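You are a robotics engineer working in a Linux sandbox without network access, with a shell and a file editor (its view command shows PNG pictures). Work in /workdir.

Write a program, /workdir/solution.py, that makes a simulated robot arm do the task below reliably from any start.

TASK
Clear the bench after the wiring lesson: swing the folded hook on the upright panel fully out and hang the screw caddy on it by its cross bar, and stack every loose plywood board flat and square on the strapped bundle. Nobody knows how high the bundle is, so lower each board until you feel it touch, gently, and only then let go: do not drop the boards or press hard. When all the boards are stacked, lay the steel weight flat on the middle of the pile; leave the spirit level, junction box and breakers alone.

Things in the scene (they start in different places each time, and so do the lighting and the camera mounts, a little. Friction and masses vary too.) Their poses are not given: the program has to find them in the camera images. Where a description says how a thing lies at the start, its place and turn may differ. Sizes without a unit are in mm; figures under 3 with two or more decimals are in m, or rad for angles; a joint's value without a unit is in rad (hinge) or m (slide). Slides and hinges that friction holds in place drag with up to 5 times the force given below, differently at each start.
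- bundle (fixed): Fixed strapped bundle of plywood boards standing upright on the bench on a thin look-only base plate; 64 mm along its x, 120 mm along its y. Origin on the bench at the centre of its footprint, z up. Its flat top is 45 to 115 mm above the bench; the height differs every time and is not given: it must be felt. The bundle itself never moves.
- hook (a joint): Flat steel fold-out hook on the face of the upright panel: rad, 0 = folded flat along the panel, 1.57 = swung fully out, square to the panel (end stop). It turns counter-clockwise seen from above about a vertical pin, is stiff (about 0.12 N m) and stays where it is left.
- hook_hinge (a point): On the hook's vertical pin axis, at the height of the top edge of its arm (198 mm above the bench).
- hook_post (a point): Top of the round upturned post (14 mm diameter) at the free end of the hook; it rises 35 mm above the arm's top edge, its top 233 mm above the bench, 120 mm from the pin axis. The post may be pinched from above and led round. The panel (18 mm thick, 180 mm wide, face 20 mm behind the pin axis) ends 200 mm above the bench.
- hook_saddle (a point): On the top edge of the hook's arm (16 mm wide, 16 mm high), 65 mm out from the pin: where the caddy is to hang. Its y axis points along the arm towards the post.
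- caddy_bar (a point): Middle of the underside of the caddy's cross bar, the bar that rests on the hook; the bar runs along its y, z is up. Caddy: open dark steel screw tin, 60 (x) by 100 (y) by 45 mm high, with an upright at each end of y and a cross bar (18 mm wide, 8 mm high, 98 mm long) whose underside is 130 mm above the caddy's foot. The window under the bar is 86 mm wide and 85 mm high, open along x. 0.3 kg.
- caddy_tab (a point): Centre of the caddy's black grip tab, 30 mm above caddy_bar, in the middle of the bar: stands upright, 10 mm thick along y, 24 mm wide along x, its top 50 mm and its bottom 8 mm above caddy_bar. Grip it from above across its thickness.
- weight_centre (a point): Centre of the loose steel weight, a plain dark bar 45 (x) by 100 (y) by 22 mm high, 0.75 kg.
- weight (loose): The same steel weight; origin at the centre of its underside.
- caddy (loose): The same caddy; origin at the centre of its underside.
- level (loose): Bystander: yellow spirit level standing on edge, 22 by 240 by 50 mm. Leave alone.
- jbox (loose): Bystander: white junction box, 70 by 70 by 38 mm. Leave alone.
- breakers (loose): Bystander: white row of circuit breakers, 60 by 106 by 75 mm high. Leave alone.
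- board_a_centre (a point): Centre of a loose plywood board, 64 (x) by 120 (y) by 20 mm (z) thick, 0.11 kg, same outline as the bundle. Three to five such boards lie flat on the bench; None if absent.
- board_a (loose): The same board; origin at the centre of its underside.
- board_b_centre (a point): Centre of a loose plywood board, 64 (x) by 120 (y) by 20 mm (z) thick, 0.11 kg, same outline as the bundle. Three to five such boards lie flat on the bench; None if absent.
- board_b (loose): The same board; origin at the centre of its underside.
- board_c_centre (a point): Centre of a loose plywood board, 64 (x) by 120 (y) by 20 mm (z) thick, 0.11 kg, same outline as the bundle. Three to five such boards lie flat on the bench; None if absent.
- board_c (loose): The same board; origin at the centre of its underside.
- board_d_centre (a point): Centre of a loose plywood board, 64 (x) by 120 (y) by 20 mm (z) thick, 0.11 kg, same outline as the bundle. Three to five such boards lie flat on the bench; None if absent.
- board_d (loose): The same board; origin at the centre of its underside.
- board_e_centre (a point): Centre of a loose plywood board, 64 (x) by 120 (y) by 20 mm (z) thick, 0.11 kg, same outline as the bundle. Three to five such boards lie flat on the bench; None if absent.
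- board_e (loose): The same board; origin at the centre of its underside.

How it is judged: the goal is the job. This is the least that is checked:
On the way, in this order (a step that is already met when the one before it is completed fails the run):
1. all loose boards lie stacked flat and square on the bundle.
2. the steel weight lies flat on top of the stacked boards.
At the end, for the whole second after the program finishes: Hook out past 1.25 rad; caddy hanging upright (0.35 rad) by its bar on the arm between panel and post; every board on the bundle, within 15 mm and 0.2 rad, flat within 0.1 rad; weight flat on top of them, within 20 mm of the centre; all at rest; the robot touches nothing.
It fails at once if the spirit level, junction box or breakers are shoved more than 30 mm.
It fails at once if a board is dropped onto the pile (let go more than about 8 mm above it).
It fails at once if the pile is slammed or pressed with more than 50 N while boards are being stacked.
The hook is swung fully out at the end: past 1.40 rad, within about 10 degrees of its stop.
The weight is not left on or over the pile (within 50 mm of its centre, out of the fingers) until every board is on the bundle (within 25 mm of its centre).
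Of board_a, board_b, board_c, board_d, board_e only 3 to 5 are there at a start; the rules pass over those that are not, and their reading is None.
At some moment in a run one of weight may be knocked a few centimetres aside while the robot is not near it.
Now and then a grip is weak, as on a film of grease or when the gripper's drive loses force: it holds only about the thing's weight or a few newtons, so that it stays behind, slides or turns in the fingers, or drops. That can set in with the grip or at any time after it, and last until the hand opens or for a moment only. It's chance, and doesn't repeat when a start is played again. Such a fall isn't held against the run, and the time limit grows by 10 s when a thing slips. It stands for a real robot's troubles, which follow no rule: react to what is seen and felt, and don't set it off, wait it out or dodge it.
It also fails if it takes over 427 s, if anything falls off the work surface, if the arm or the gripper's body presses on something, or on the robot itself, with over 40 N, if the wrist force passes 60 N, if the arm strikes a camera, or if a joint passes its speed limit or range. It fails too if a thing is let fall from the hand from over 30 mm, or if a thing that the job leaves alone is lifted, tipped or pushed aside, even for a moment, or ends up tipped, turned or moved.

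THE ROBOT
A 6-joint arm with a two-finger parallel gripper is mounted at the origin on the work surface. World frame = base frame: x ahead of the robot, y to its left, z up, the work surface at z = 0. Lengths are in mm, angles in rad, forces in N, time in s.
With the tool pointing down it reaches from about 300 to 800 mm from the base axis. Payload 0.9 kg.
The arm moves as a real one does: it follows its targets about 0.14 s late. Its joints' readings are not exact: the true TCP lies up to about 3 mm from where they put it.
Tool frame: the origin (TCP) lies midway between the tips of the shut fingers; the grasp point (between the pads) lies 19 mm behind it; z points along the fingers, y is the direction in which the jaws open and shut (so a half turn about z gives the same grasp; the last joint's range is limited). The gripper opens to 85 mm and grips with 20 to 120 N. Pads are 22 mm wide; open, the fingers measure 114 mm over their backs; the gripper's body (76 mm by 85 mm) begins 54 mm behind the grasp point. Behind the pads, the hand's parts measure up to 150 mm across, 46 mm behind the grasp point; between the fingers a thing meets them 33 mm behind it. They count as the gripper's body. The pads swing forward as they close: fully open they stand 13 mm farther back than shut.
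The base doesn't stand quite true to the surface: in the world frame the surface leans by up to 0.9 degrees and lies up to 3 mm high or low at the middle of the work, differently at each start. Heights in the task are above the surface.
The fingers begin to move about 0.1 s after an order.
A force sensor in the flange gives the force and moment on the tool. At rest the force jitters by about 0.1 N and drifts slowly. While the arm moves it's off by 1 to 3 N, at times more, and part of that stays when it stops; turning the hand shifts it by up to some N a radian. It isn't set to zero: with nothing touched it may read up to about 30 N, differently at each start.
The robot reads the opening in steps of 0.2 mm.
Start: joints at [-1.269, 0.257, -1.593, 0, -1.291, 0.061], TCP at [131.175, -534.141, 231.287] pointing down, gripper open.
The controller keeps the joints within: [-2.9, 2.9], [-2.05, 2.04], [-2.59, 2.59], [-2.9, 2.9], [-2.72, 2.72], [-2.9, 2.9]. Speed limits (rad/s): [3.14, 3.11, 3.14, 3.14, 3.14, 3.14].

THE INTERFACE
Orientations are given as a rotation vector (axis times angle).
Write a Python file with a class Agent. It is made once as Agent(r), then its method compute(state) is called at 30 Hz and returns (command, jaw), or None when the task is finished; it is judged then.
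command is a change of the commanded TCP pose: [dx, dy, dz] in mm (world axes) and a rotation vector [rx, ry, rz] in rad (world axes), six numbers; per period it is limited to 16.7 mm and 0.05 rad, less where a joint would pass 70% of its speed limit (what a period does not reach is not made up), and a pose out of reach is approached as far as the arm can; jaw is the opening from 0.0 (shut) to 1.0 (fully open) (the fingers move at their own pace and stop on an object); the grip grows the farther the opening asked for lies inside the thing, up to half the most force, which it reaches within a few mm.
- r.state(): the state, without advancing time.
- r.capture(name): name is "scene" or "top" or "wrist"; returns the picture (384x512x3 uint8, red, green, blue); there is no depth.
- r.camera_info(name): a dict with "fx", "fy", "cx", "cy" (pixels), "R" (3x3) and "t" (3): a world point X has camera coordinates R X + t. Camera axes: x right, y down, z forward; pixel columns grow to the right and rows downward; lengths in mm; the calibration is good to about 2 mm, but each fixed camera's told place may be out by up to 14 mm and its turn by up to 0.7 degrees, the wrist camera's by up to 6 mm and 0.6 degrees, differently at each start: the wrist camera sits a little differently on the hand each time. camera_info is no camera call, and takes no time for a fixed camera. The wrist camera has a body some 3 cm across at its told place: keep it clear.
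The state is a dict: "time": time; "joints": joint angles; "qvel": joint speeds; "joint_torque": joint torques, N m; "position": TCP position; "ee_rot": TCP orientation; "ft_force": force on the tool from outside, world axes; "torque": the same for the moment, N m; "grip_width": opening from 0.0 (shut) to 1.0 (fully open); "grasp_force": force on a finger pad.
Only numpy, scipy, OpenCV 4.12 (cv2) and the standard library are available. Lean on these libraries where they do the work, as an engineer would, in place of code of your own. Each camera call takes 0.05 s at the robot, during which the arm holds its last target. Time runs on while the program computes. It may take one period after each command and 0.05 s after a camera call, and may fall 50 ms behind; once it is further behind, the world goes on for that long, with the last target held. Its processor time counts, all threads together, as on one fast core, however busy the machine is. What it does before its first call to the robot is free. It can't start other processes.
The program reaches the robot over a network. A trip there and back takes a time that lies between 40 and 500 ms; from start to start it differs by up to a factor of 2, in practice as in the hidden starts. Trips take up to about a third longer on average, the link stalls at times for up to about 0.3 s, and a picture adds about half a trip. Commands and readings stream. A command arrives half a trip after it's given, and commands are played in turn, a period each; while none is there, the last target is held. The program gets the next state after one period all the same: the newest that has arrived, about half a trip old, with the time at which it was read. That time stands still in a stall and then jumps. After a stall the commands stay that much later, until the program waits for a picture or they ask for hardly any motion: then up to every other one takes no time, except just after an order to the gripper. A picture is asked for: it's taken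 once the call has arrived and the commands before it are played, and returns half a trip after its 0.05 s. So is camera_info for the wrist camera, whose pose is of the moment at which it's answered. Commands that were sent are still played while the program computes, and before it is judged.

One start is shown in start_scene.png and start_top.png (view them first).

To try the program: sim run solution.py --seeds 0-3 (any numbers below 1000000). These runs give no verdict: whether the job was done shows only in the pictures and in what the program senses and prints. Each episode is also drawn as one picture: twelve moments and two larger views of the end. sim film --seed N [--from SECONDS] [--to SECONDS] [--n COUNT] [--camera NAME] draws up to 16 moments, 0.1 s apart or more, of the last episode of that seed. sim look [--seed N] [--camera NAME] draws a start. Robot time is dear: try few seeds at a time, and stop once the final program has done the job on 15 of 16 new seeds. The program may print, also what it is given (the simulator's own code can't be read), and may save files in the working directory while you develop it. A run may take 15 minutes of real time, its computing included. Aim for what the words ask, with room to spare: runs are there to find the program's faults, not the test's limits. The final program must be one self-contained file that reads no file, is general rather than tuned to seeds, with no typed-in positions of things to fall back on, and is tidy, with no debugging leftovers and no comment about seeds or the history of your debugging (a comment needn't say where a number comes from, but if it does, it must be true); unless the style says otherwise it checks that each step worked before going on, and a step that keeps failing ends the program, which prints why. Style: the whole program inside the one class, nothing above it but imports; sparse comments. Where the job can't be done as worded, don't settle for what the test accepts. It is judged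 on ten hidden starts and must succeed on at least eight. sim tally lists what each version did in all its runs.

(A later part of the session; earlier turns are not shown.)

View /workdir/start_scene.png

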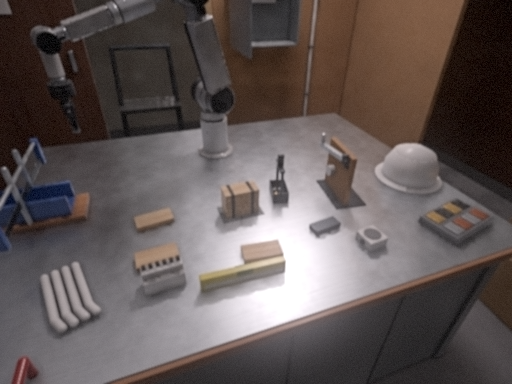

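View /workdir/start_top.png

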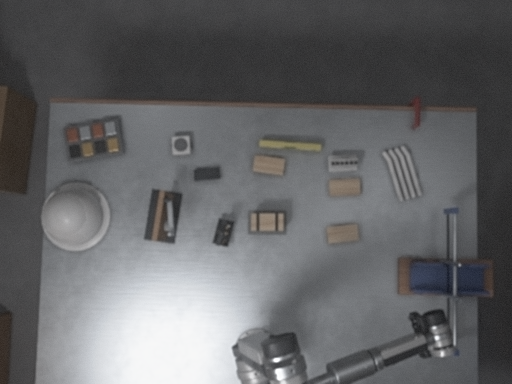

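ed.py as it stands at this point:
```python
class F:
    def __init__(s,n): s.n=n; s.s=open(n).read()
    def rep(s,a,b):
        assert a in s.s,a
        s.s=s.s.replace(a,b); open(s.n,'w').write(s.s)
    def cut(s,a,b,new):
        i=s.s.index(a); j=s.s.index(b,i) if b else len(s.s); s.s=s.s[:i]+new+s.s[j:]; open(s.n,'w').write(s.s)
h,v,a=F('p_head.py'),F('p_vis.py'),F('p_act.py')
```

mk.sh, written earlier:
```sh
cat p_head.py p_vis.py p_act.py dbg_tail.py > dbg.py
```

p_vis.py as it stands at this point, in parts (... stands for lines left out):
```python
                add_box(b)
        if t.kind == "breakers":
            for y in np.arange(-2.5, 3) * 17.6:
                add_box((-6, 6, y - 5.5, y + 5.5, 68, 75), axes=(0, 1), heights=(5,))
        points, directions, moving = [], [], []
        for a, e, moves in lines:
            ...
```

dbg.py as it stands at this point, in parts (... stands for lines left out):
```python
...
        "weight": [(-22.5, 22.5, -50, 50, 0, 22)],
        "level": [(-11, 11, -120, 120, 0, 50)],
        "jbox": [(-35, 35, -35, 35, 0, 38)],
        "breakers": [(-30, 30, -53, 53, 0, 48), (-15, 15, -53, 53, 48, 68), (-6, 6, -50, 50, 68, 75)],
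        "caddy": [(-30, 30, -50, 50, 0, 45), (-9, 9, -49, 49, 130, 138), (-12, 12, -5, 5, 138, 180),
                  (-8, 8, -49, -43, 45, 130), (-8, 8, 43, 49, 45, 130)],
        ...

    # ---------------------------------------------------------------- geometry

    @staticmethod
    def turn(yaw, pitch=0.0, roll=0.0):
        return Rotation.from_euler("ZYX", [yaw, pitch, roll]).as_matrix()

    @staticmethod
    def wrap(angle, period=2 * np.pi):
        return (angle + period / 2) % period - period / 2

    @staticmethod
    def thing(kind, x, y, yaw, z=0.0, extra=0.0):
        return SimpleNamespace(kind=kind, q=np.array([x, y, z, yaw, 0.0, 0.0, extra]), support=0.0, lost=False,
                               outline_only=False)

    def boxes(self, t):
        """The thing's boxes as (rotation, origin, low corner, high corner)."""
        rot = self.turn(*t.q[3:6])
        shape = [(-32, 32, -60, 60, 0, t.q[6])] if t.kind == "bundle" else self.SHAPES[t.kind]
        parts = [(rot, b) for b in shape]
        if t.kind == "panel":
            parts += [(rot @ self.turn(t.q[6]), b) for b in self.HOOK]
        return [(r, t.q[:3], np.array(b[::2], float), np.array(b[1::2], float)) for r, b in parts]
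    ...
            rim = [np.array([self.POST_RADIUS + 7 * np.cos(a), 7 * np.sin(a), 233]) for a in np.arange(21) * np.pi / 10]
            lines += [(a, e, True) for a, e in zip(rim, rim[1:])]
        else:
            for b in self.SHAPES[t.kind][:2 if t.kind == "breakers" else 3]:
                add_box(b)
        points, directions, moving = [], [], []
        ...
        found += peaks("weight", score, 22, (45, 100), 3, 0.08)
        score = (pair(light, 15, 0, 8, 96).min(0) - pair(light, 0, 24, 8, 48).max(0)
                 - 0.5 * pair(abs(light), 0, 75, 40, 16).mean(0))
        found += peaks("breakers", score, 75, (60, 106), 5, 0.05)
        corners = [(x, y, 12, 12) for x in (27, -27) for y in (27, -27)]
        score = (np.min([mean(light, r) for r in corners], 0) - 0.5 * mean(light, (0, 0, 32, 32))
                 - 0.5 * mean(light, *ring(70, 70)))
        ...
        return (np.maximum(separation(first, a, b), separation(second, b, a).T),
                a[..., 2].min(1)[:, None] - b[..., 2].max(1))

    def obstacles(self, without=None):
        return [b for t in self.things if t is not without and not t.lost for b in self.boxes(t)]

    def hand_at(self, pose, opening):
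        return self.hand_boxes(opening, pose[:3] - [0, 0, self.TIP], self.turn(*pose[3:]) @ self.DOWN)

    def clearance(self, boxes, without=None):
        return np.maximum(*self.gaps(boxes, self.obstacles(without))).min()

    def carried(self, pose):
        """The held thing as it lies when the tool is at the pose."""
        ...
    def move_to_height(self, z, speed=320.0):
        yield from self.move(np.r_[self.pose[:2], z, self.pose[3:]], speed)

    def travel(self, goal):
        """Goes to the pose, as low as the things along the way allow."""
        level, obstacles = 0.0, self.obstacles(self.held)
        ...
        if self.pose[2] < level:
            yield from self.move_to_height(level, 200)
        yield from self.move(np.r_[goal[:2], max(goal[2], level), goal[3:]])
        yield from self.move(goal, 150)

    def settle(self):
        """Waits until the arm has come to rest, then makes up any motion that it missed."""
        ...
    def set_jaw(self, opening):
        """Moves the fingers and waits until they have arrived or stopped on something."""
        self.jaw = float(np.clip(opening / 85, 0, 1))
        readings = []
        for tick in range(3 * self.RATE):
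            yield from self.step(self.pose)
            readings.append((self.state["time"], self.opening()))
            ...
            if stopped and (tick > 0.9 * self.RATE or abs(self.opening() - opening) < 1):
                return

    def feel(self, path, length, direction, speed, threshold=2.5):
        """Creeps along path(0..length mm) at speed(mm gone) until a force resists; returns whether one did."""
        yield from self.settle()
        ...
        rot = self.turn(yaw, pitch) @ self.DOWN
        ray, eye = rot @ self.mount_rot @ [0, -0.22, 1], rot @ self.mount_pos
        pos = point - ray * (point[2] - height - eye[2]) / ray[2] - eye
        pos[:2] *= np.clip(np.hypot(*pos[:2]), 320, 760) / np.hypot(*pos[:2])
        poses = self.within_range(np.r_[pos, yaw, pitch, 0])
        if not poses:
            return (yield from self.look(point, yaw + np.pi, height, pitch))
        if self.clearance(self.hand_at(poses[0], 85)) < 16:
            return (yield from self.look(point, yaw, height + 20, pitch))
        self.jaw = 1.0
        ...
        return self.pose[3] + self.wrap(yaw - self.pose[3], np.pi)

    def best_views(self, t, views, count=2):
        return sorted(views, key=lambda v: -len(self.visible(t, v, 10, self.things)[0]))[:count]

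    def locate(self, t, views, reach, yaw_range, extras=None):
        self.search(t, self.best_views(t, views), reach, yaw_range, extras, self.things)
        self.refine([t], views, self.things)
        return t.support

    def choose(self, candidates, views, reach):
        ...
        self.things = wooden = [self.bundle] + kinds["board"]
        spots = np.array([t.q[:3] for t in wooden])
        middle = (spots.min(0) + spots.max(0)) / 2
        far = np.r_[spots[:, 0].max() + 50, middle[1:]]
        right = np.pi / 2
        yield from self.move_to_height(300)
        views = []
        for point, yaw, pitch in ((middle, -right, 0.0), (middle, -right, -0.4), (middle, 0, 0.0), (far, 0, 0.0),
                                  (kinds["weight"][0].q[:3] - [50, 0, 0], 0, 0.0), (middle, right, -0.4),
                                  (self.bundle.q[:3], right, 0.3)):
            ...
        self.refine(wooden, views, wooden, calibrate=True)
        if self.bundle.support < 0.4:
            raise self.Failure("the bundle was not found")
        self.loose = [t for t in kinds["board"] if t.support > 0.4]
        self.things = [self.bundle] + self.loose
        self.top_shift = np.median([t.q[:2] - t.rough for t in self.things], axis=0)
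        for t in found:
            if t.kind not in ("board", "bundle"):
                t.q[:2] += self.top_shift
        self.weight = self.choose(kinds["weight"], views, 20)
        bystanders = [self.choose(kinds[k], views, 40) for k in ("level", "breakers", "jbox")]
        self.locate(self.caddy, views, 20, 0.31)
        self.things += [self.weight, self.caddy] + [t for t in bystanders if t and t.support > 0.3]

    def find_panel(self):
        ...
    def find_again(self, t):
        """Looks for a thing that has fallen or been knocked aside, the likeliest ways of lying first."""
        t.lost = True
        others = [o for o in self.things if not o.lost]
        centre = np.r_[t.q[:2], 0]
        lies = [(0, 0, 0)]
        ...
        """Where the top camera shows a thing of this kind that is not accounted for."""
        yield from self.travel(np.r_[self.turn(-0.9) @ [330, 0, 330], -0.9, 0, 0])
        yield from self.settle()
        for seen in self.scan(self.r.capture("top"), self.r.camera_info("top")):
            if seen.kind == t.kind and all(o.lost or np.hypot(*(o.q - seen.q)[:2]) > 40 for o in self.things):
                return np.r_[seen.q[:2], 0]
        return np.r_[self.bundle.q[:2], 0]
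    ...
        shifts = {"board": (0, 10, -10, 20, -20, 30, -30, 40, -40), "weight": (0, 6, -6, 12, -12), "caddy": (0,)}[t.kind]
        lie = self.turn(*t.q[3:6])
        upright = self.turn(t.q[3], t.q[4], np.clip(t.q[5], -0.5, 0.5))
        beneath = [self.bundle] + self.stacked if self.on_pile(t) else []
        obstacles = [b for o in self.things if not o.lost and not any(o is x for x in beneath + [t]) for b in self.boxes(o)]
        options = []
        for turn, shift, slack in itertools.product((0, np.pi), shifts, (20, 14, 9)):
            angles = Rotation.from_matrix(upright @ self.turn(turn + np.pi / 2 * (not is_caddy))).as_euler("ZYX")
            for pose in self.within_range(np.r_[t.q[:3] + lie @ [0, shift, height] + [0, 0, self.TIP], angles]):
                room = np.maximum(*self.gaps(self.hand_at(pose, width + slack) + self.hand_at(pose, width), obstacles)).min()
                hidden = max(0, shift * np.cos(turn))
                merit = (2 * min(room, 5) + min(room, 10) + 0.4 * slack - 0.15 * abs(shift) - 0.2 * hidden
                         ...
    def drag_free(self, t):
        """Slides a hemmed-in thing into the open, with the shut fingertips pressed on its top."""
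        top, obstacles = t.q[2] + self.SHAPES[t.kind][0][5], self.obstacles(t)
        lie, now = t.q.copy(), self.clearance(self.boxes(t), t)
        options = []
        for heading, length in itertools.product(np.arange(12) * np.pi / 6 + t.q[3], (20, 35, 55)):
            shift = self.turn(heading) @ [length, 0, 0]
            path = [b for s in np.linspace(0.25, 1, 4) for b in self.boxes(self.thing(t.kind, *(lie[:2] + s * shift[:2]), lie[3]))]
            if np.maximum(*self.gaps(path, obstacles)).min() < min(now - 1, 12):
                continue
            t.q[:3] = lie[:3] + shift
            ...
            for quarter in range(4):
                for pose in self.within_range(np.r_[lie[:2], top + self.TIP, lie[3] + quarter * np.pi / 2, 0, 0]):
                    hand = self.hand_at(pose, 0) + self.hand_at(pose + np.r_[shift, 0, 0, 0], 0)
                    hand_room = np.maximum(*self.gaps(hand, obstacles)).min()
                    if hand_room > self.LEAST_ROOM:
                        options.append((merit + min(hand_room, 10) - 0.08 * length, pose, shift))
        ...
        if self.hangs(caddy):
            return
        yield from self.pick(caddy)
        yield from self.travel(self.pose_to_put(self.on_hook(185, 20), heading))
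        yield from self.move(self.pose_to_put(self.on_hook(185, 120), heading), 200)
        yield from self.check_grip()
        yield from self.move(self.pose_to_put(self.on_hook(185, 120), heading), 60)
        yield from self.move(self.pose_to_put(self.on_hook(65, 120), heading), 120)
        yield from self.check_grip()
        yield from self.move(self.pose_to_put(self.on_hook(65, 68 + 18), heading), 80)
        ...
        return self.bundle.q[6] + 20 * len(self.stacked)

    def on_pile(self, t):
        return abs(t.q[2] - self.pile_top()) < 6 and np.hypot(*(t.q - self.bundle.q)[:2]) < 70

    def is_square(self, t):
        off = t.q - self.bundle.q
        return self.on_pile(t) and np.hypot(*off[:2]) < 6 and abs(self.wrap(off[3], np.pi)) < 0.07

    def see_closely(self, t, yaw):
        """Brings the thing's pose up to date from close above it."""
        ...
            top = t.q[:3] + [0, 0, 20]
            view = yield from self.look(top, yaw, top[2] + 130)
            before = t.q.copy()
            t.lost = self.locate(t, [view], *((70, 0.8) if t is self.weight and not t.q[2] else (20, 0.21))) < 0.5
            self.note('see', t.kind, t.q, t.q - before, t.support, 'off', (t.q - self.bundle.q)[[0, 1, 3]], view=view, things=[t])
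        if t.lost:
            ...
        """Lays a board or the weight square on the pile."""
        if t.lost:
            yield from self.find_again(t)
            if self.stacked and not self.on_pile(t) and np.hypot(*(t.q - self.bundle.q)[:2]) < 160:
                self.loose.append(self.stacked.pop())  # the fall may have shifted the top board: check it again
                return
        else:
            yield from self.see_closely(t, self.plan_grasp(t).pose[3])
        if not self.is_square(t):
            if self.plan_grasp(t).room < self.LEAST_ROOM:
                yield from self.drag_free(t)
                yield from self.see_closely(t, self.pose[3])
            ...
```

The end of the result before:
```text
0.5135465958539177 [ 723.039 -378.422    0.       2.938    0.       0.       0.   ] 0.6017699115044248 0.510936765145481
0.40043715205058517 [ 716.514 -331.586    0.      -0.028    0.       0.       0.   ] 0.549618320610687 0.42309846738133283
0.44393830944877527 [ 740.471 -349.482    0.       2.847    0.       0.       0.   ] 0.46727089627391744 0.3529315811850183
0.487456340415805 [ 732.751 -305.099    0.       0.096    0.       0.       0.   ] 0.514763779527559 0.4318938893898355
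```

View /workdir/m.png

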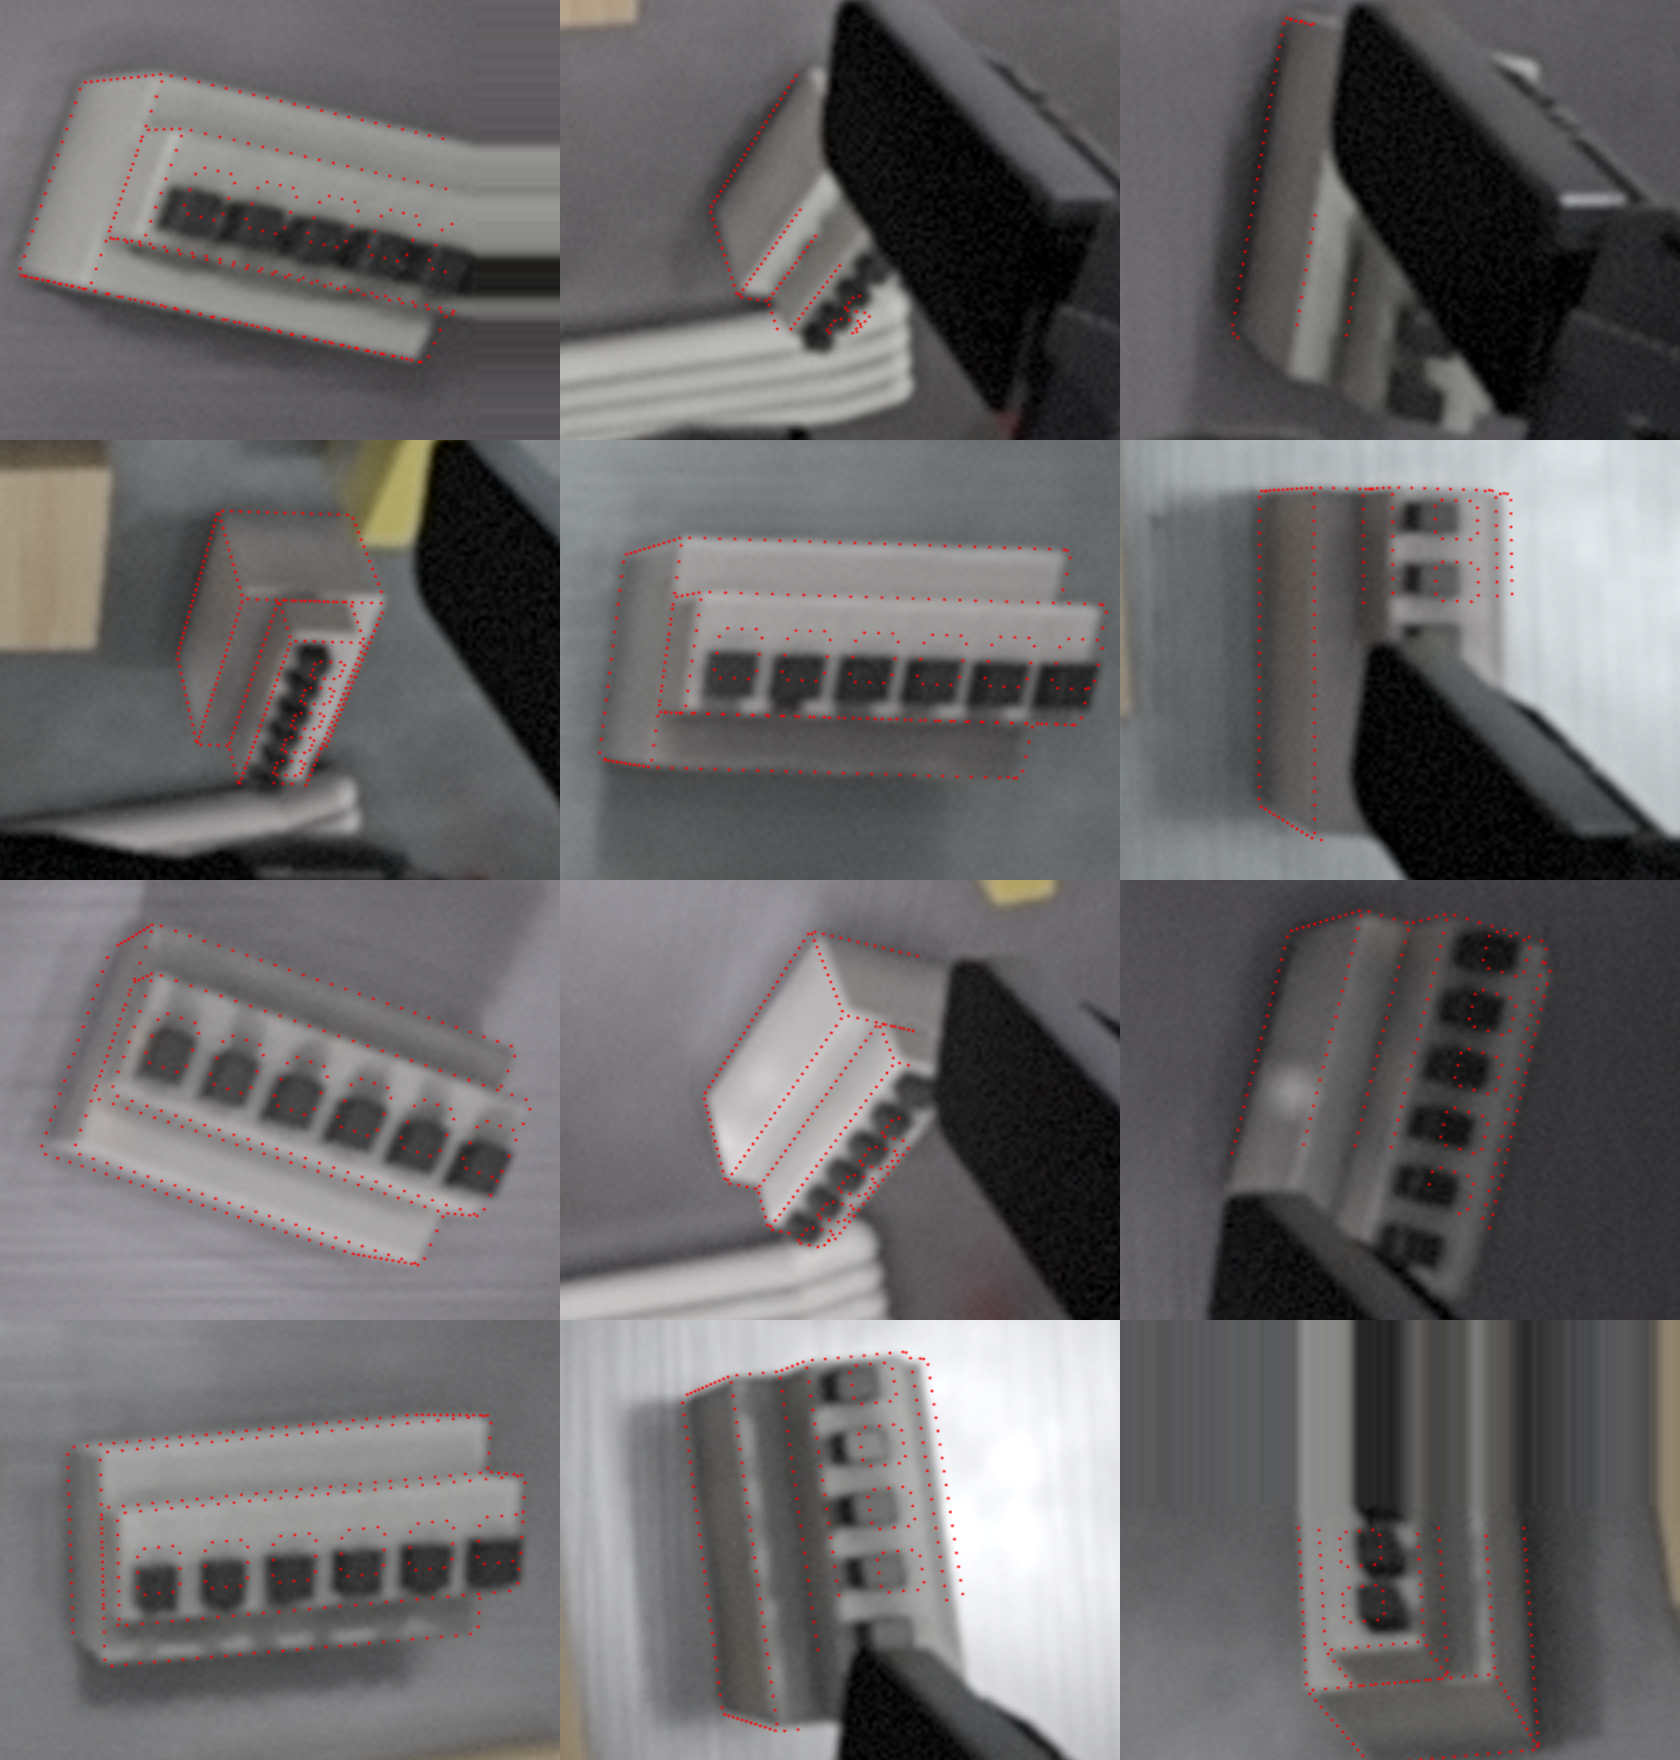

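```bash
cd /workdir; python3 - <<'E'
from ed import *
v.rep("add_box((-6, 6, y - 5.5, y + 5.5, 68, 75)","add_box((-11, 1, y - 5.5, y + 5.5, 68, 75)")
v.rep("""[:2 if t.kind == "breakers" else 3]""","[:3]")
h.rep("(-15, 15, -53, 53, 48, 68), (-6, 6, -50, 50, 68, 75)],","(-15, 15, -53, 53, 48, 68)],")
h.rep("    HOOK = ","    BREAKERS_HULL = (-30, 30, -53, 53, 0, 75)\n    HOOK = ")
v.rep("def boxes(self, t):","def boxes(self, t, hull=False):")
v.rep("        parts = [(rot, b) for b in shape]\n","        parts = [(rot, b) for b in ([self.BREAKERS_HULL] if hull and t.kind == \"breakers\" else shape)]\n")
v.rep("""        found += peaks("breakers", score, 75, (60, 106), 5, 0.05)
""","""        for t in peaks("breakers", score, 75, (60, 106), 5, 0.05):
            found += [t, self.thing(t.kind, *t.q[:2], t.q[3] + np.pi)]
""")
a.rep("""    def obstacles(self, without=None):
        return [b for t in self.things if t is not without and not t.lost for b in self.boxes(t)]
""","""    def obstacles(self, *without):
        return [b for t in self.things if not t.lost and not any(t is w for w in without) for b in self.boxes(t, True)]
""")
a.rep("""    def clearance(self, boxes, without=None):
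        return np.maximum(*self.gaps(boxes, self.obstacles(without))).min()
""","""    def clearance(self, boxes, obstacles):
        return np.maximum(*self.gaps(boxes, obstacles)).min()
""")
a.rep("self.clearance(self.hand_at(poses[0], 85))","self.clearance(self.hand_at(poses[0], 85), self.obstacles())")
a.rep("""        beneath = [self.bundle] + self.stacked if self.on_pile(t) else []
        obstacles = [b for o in self.things if not o.lost and not any(o is x for x in beneath + [t]) for b in self.boxes(o)]
""","""        obstacles = self.obstacles(t)
""")
a.rep("np.maximum(*self.gaps(self.hand_at(pose, width + slack) + self.hand_at(pose, width), obstacles)).min()","self.clearance(self.hand_at(pose, width + slack) + self.hand_at(pose, width), obstacles)")
a.rep("self.clearance(self.boxes(t), t)","self.clearance(self.boxes(t), obstacles)")
a.rep("np.maximum(*self.gaps(path, obstacles)).min()","self.clearance(path, obstacles)")
a.rep("np.maximum(*self.gaps(hand, obstacles)).min()","self.clearance(hand, obstacles)")
a.rep("def travel(self, goal):","def travel(self, goal, descend=True):")
a.rep("        yield from self.move(goal, 150)\n","        if descend:\n            yield from self.move(goal, 150)\n")
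a.rep("self.travel(self.pose_to_put(self.on_hook(185, 20), heading))","self.travel(self.pose_to_put(self.on_hook(185, 34), heading), descend=False)")
a.rep("self.on_hook(185, 120)","self.on_hook(185, 126)"); a.rep("self.on_hook(65, 120)","self.on_hook(65, 126)")
a.cut("        readings = []\n","    def feel(self",'''        start, readings = self.state["time"], []
        while self.state["time"] < start + 4:
            yield from self.step(self.pose)
            now = self.state["time"]
            readings.append((now, self.opening()))
            stopped = np.ptp([w for t, w in readings if t > now - 0.15]) < 0.3 and now > start + 0.2
            if stopped and (now > start + 1.6 or abs(self.opening() - opening) < 1.2):
                return

''')
a.rep("np.clip(np.hypot(*pos[:2]), 320, 760)","np.clip(np.hypot(*pos[:2]), 320, np.sqrt(790 ** 2 - height ** 2))")
a.rep("far = np.r_[spots[:, 0].max() + 50, middle[1:]]","corner = np.array([spots[:, 0].max() + 50, spots[:, 1].min() + 90, 0])")
a.rep("(far, 0, 0.0)","(corner, 0, 0.0)")
a.rep("""        self.loose = [t for t in kinds["board"] if t.support > 0.4]
""","""        self.loose = []
        for t in kinds["board"]:
            if t.support > 0.5 and all(self.apart(t, o) > 45 for o in self.loose + [self.bundle]):
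                self.loose.append(t)
        if len(self.loose) < 3:
            raise self.Failure("fewer than three boards were found")
""")
a.rep("""        self.weight = self.choose(kinds["weight"], views, 20)
""","""        self.weight = self.choose(kinds["weight"], views, 20)
        if self.weight.support < 0.58:
            self.weight = kinds["weight"][0]
""")
v.rep("    def boxes(self, t, hull","    @staticmethod\n    def apart(first, second):\n        return np.hypot(*(first.q - second.q)[:2])\n\n    def boxes(self, t, hull")
a.rep("np.hypot(*(o.q - seen.q)[:2])","self.apart(o, seen)"); a.rep("np.hypot(*(t.q - self.bundle.q)[:2])","self.apart(t, self.bundle)")
a.rep("""        off = t.q - self.bundle.q
        return self.on_pile(t) and np.hypot(*off[:2]) < 6 and abs(self.wrap(off[3], np.pi)) < 0.07
""","""        askew = abs(self.wrap(t.q[3] - self.bundle.q[3], np.pi))
        return self.on_pile(t) and self.apart(t, self.bundle) < 6 and askew < 0.07
""")
a.rep("if seen.kind == t.kind and all(","if seen.kind in alike and all(")
a.rep("""        for seen in self.scan(""","""        alike = ("board", "bundle") if t.kind == "board" else ("weight", "caddy")
        for seen in self.scan(""")
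a.rep("""        self.search(t, self.best_views(t, views), reach, yaw_range, extras, self.things)
""","""        avoid = [o for o in self.things if o is not t and not o.lost and o.kind != "panel" and t.q[2] < 10]
        self.search(t, self.best_views(t, views), reach, yaw_range, others=self.present(), avoid=avoid)
""")
a.rep("def locate(self, t, views, reach, yaw_range, extras=None):","def locate(self, t, views, reach, yaw_range):")
a.rep("        self.refine([t], views, self.things)\n","        self.refine([t], views, self.present())\n")
a.rep("self.visible(t, v, 10, self.things)","self.visible(t, v, 10, self.present())")
a.rep("""    def obstacles(self, *without):
        return [b for t in self.things if not t.lost and not any(t is w for w in without) for b in self.boxes(t, True)]
""","""    def present(self):
        return [t for t in self.things if not t.lost]

    def obstacles(self, without=None):
        return [b for t in self.present() if t is not without for b in self.boxes(t, hull=True)]
""")
a.rep("[o for o in self.things if o is not t and not o.lost and o.kind","[o for o in self.present() if o is not t and o.kind")
a.rep("others = [o for o in self.things if not o.lost]","others = self.present()")
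a.rep("all(o.lost or self.apart(o, seen) > 40 for o in self.things)","all(self.apart(o, seen) > 40 for o in self.present())")
a.rep("((70, 0.8) if t is self.weight and not t.q[2] else (20, 0.21))) < 0.5","((90, 0.8) if t is self.weight and not t.q[2] else (20, 0.21))) < 0.58")
a.rep("""        else:
            yield from self.see_closely(t, self.plan_grasp(t).pose[3])
""","""        else:
            if t is not self.weight and t.q[2] < 10 and self.apart(t, self.weight) < 190:
                yield from self.see_closely(self.weight, self.pose[3])  # it may have been knocked into the way
            yield from self.see_closely(t, self.plan_grasp(t).pose[3])
""")
E
sh mk.sh; cat > rs.sh <<'E'
for s in "$@"; do ( sim run dbg.py --seeds $s > logs/$s.txt 2>&1 ); done
E
mkdir -p logs; sh rs.sh 50 52 39 20; cat logs/{50,52,39,20}.txt | cut -c1-220
```

```text
seed 50: ran (182.52 s, 7.47 s of it while the program computed)
  peaks (forces smoothed over 0.04 s; joint_speed as a share of its limit): {'wrist_N': 24.81, 'joint_speed': 0.62}
  printed:
    [23.8] survey [ 0.57 -4.93  3.    0.09  0.45 -0.38 -2.61  0.61  0.15] [502.67   4.63   0.     0.24   0.     0.    61.62] bundle:0.81 board:0.90 board:0.88 board:0.86 weight:0.96 caddy:0.79 level:0.63 breakers:0.65 jb
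    [31.9] sides 0.983 [np.float64(0.675), np.float64(0.1)]
    [45.7] stop True 1.599
    [50.5] hook [589.66 408.98   0.     3.11   0.     0.     1.57] 0.55
    [54.7] caddy [435.16 202.1    0.     1.15   0.     0.     0.  ] 0.819
    [59.7] light 9.47 44.639 94.021 30.0 [0. 0.]
    [63.2] grip caddy 0.808 0.747 [ 0.31 -0.99 -1.31  0.    0.    0.    0.  ]
    [65.8] grip caddy 0.825 0.773 [ 0.03 -0.26  1.82  0.    0.    0.    0.  ]
    [67.6] grip caddy 0.85 0.789 [-0.04  0.21  1.94  0.    0.    0.    0.  ]
    [79.7] down caddy -2.693
    [82.5] hung [0.33 1.   0.  ] 0.93
    [86.9] see board [ 558.79 -154.71    0.      3.02    0.      0.      0.  ] [-0.37  0.05  0.   -0.    0.    0.    0.  ] 0.979 off [  56.11 -159.33    2.78]
    [91.7] light 63.021 30.182 30.0 84.0 [0. 0.]
    [93.5] grip board 0.94 0.829 [ 0.27 -0.31  0.9   0.    0.    0.    0.  ]
    [95.7] grip board 0.86 0.806 [-0.25  0.24  1.15  0.    0.    0.    0.  ]
    [107.0] down board -1.167
    [109.8] see board [502.79   4.66  61.62  -2.91   0.     0.     0.  ] [ 0.12  0.03  0.   -0.    0.    0.    0.  ] 0.968 off [ 0.12  0.03 -3.14]
    [112.4] see board [ 442.29 -240.35    0.      2.78    0.      0.      0.  ] [ 0.24 -0.77  0.    0.    0.    0.    0.  ] 0.989 off [ -60.38 -244.98    2.55]
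    [117.2] light 63.021 30.656 38.411 84.0 [0. 0.]
    [119.0] grip board 0.96 0.86 [ 0.46 -0.33  0.79  0.    0.    0.    0.  ]
    [121.6] grip board 0.88 0.829 [-0.18  0.24  0.94  0.    0.    0.    0.  ]
    [131.3] down board -0.913
    [134.2] see board [502.47   4.46  81.62  -2.91   0.     0.     0.  ] [-0.21 -0.17  0.   -0.    0.    0.    0.  ] 0.979 off [-0.21 -0.17 -3.14]
    [137.2] see board [ 580.06 -358.73    0.      0.18    0.      0.      0.  ] [-0.59  0.56  0.    0.    0.    0.    0.  ] 0.979 off [  77.39 -363.35   -0.05]
    [142.0] light 63.021 30.738 6.587 84.0 [  7.35 -39.32]
    [144.0] grip board 0.845 0.841 [-0.03 -0.29  2.05  0.    0.    0.    0.  ]
    [146.8] grip board 0.944 0.941 [-0.24 -0.43  1.88  0.    0.    0.    0.  ]
    [156.1] down board -0.29
    [159.0] see board [503.01   4.55 101.62   0.24   0.     0.     0.  ] [ 0.33 -0.08  0.    0.01  0.    0.    0.  ] 0.968 off [ 0.33 -0.08  0.01]
    [161.3] see weight [638.61 163.87   0.     0.44   0.     0.     0.  ] [-0.4  -0.24  0.   -0.    0.    0.    0.  ] 1.0 off [135.94 159.25   0.21]
    [166.0] light 44.081 30.467 16.163 65.0 [0. 0.]
    [168.1] grip weight 1.0 0.999 [ 1.14 -1.35 -2.82  0.    0.    0.    0.  ]
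    [170.5] grip weight 0.961 0.888 [ 0.37 -0.45 -2.96  0.    0.    0.    0.  ]
    [177.7] down weight 1.903
    [180.6] see weight [502.85   5.7  121.62   0.23   0.     0.     0.  ] [ 0.18  1.07  0.   -0.    0.    0.    0.  ] 1.0 off [ 0.18  1.07 -0.  ]
    Done: hook out, caddy hung, 3 boards and the weight stacked.
    d/run_1799225987.pk
seed 50 drawn, picture: /workdir/pics/film_11_50.png
1 run
seed 52: stopped at 71.25 s: the force at the wrist passed 60 N (71.25 s, 7.13 s of it while the program computed)
  peaks (forces smoothed over 0.04 s; joint_speed as a share of its limit): {'wrist_N': 60.34, 'joint_speed': 0.61}
  printed:
    [24.0] survey [ 4.96 -0.29 -2.    0.26  0.09 -0.05 -1.16  0.39  0.18] [451.37 -15.9    0.     2.9    0.     0.    82.2 ] bundle:0.86 board:0.92 board:0.93 board:0.89 weight:0.94 caddy:0.76 level:0.72 breakers:0.68 jb
    [32.0] sides 0.964 [np.float64(0.85), np.float64(0.15)]
    [46.4] stop True 1.599
    [52.3] hook [578.52 318.32   0.     3.06   0.     0.     1.58] 0.775
    [55.9] caddy [487.23 230.17   0.     1.13   0.     0.     0.  ] 0.741
    [60.8] light 9.47 43.782 22.337 30.0 [0. 0.]
    [65.6] grip caddy 0.803 0.769 [ 0.32 -1.52 -5.04  0.    0.    0.    0.  ]
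    [68.3] grip caddy 0.894 0.845 [ -12.04 -104.96  -36.89    0.      0.5     0.      0.  ]
seed 52 drawn, picture: /workdir/pics/film_12_52.png
1 run
seed 39: ran (185.09 s, 7.74 s of it while the program computed)
  peaks (forces smoothed over 0.04 s; joint_speed as a share of its limit): {'wrist_N': 30.98, 'joint_speed': 0.63}
  printed:
    [23.0] survey [-1.51 -3.97  4.18  0.28  0.15  0.01 -2.16  0.84 -0.24] [477.88  10.38   0.     3.05   0.     0.    85.11] bundle:0.81 board:0.94 board:0.77 board:0.78 weight:0.64 caddy:0.81 level:0.60 breakers:0.64 jb
    [31.5] sides 0.975 [np.float64(0.9), np.float64(0.1)]
    [45.8] stop True 1.595
    [51.6] hook [607.67 378.64   0.     3.31   0.     0.     1.57] 0.625
    [55.5] caddy [475.28 262.87   0.     1.51   0.     0.     0.  ] 0.798
    [60.6] light 9.47 45.004 66.657 30.0 [0. 0.]
    [65.7] grip caddy 0.685 0.672 [ 0.61 -0.84 -2.06  0.    0.    0.    0.  ]
    [68.4] grip caddy 0.775 0.71 [ 0.06 -0.02  0.17  0.    0.    0.    0.  ]
    [70.2] grip caddy 0.791 0.747 [0.03 0.03 0.3  0.   0.   0.   0.  ]
    [80.5] down caddy -0.64
    [83.3] hung [0.08 0.76 0.  ] 0.868
    [86.7] see weight [706.74 105.31   0.     0.21   0.     0.     0.  ] [-0.62 -0.46  0.    0.    0.    0.    0.  ] 1.0 off [228.86  94.93  -2.83]
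    [88.9] see board [627.44   2.25   0.     0.05   0.     0.     0.  ] [-0.39 -0.11  0.    0.    0.    0.    0.  ] 0.989 off [149.56  -8.14  -3.  ]
    [93.6] light 63.021 31.407 28.0 84.0 [0. 0.]
    [95.5] grip board 1.0 0.909 [0.11 0.02 0.58 0.   0.   0.   0.  ]
    [97.8] grip board 1.0 0.982 [-0.22  0.24  0.62  0.    0.    0.    0.  ]
    [109.7] down board -1.643
    [112.5] see board [478.18  10.47  85.11  -0.09   0.     0.     0.  ] [0.3  0.08 0.   0.   0.   0.   0.  ] 0.926 off [ 0.3   0.08 -3.14]
    [114.8] see board [ 413.43 -158.96    0.      0.08    0.      0.      0.  ] [-1.11 -0.74  0.    0.    0.    0.    0.  ] 0.989 off [ -64.45 -169.34   -2.97]
    [119.5] light 63.194 30.421 33.889 84.0 [0. 0.]
    [121.5] grip board 0.94 0.895 [ 0.23 -0.45 -1.31  0.    0.    0.    0.  ]
    [123.9] grip board 1.0 0.983 [ 0.11  0.06 -1.26  0.    0.    0.    0.  ]
    [131.9] down board 1.103
    [134.8] see board [478.38  10.61 105.11  -0.09   0.     0.     0.  ] [0.5  0.23 0.   0.   0.   0.   0.  ] 0.989 off [ 0.5   0.23 -3.14]
    [137.2] see board [ 585.41 -176.03    0.      0.24    0.      0.      0.  ] [-0.71 -0.37  0.    0.    0.    0.    0.  ] 0.979 off [ 107.52 -186.41   -2.81]
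    [141.7] light 63.021 30.888 43.049 84.0 [0. 0.]
    [143.9] grip board 0.94 0.924 [ 0.1  -0.09  0.87  0.    0.    0.    0.  ]
    [146.4] grip board 0.98 0.979 [-0.29  0.31  0.8   0.    0.    0.    0.  ]
    [156.0] down board -0.517
    [158.8] see board [478.23  10.72 125.11  -0.09   0.     0.     0.  ] [0.34 0.34 0.   0.   0.   0.   0.  ] 0.979 off [ 0.34  0.34 -3.14]
    [161.4] see weight [706.86 105.16   0.     0.22   0.     0.     0.  ] [ 0.11 -0.16  0.    0.    0.    0.    0.  ] 1.0 off [228.97  94.77  -2.83]
    [166.1] light 44.081 32.764 64.895 65.0 [0. 0.]
    [168.3] grip weight 0.98 0.98 [ 0.76 -1.37 -1.87  0.    0.    0.    0.  ]
    [170.9] grip weight 0.941 0.854 [ 0.09 -0.07 -1.97  0.    0.    0.    0.  ]
    [180.3] down weight -0.553
    [183.2] see weight [478.05  11.48 145.11  -0.1    0.     0.     0.  ] [ 0.17  1.09  0.   -0.    0.    0.    0.  ] 1.0 off [ 0.17  1.09 -3.14]
    Done: hook out, caddy hung, 3 boards and the weight stacked.
    d/run_1799226153.pk
seed 39 drawn, picture: /workdir/pics/film_13_39.png
1 run
seed 20: ran (189.53 s, 7.77 s of it while the program computed)
  peaks (forces smoothed over 0.04 s; joint_speed as a share of its limit): {'wrist_N': 24.53, 'joint_speed': 0.61}
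  printed:
    [25.2] survey [-0.6  -2.06  3.88  0.53  0.24  0.07  0.32 -0.13 -0.3 ] [484.2    5.65   0.     0.01   0.     0.    71.26] bundle:0.86 board:0.88 board:0.71 board:0.75 weight:0.74 caddy:0.84 level:0.62 breakers:0.53 jb
    [33.7] sides 0.938 [np.float64(0.7), np.float64(0.125)]
    [47.6] stop True 1.601
    [52.6] hook [554.05 430.69   0.     3.21   0.     0.     1.57] 0.8
    [56.7] caddy [392.81 227.85   0.     1.24   0.     0.     0.  ] 0.772
    [61.9] light 9.47 42.345 107.588 30.0 [0. 0.]
    [65.6] grip caddy 0.809 0.715 [ 0.4  -1.2  -2.78  0.    0.    0.    0.  ]
    [68.2] grip caddy 0.832 0.775 [-0.22 -0.51 -2.05  0.    0.    0.    0.  ]
    [70.0] grip caddy 0.763 0.732 [ 0.21 -0.5  -2.13  0.    0.    0.    0.  ]
    [81.0] down caddy -1.63
    [83.8] hung [0.69 0.4  0.  ] 0.782
    [88.2] see board [ 542.79 -150.37    0.      2.98    0.      0.      0.  ] [-0.53 -0.19  0.   -0.    0.    0.    0.  ] 0.979 off [  58.59 -156.02    2.96]
    [93.1] light 63.021 29.25 36.6 84.0 [0. 0.]
    [94.9] grip board 0.96 0.891 [-0.13 -0.03  0.3   0.    0.    0.    0.  ]
    [97.2] grip board 0.96 0.844 [-0.15  0.12  0.49  0.    0.    0.    0.  ]
    [107.4] down board 0.117
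    [110.3] see board [484.62   5.48  71.26  -3.13   0.     0.     0.  ] [ 0.42 -0.17  0.   -0.    0.    0.    0.  ] 0.989 off [ 0.42 -0.17 -3.14]
    [112.6] see board [686.77 -68.59   0.    -0.08   0.     0.     0.  ] [-0.73 -0.1   0.    0.    0.    0.    0.  ] 0.989 off [202.57 -74.24  -0.09]
    [117.5] light 63.021 29.523 6.285 84.0 [0. 0.]
    [119.5] grip board 0.88 0.76 [-0.16 -0.28  0.54  0.    0.    0.    0.  ]
    [121.9] grip board 0.92 0.87 [-0.58  0.19  1.74  0.    0.    0.    0.  ]
    [131.2] down board -0.327
    [134.0] see board [485.35   5.28  91.26   0.01   0.     0.     0.  ] [ 1.15 -0.37  0.   -0.    0.    0.    0.  ] 0.989 off [ 1.15 -0.37 -0.  ]
    [137.2] see board [ 383.19 -385.91    0.      3.05    0.      0.      0.  ] [-0.45 -0.58  0.    0.    0.    0.    0.  ] 0.989 off [-101.01 -391.56    3.03]
    [142.1] light 63.021 29.972 179.689 84.0 [0. 0.]
    [144.1] grip board 0.96 0.933 [-0.05 -0.3   0.4   0.    0.    0.    0.  ]
    [147.1] grip board 0.9 0.806 [-0.09  0.07  0.43  0.    0.    0.    0.  ]
    [157.2] down board -0.95
    [160.1] see board [484.52   5.27 111.26  -3.13   0.     0.     0.  ] [ 0.32 -0.38  0.   -0.    0.    0.    0.  ] 0.979 off [ 0.32 -0.38 -3.14]
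    [162.7] see weight [648.78 209.16   0.     2.64   0.     0.     0.  ] [-1.35 -0.89  0.    0.02  0.    0.    0.  ] 0.959 off [164.58 203.5    2.62]
    [167.4] light 44.081 29.406 49.286 65.0 [0. 0.]
    [169.5] grip weight 1.0 1.0 [-0.67 -1.63 -4.34  0.    0.    0.    0.  ]
    [172.5] grip weight 0.952 0.922 [-0.07  0.11  0.03  0.    0.    0.    0.  ]
    [184.4] seated 0.65
    [184.8] down weight -2.883
    [187.6] see weight [484.72   6.46 131.26  -3.13   0.     0.     0.  ] [0.52 0.81 0.   0.   0.   0.   0.  ] 1.0 off [ 0.52  0.81 -3.14]
    Done: hook out, caddy hung, 3 boards and the weight stacked.
    d/run_1799226270.pk
seed 20 drawn, picture: /workdir/pics/film_14_20.png
1 run
```

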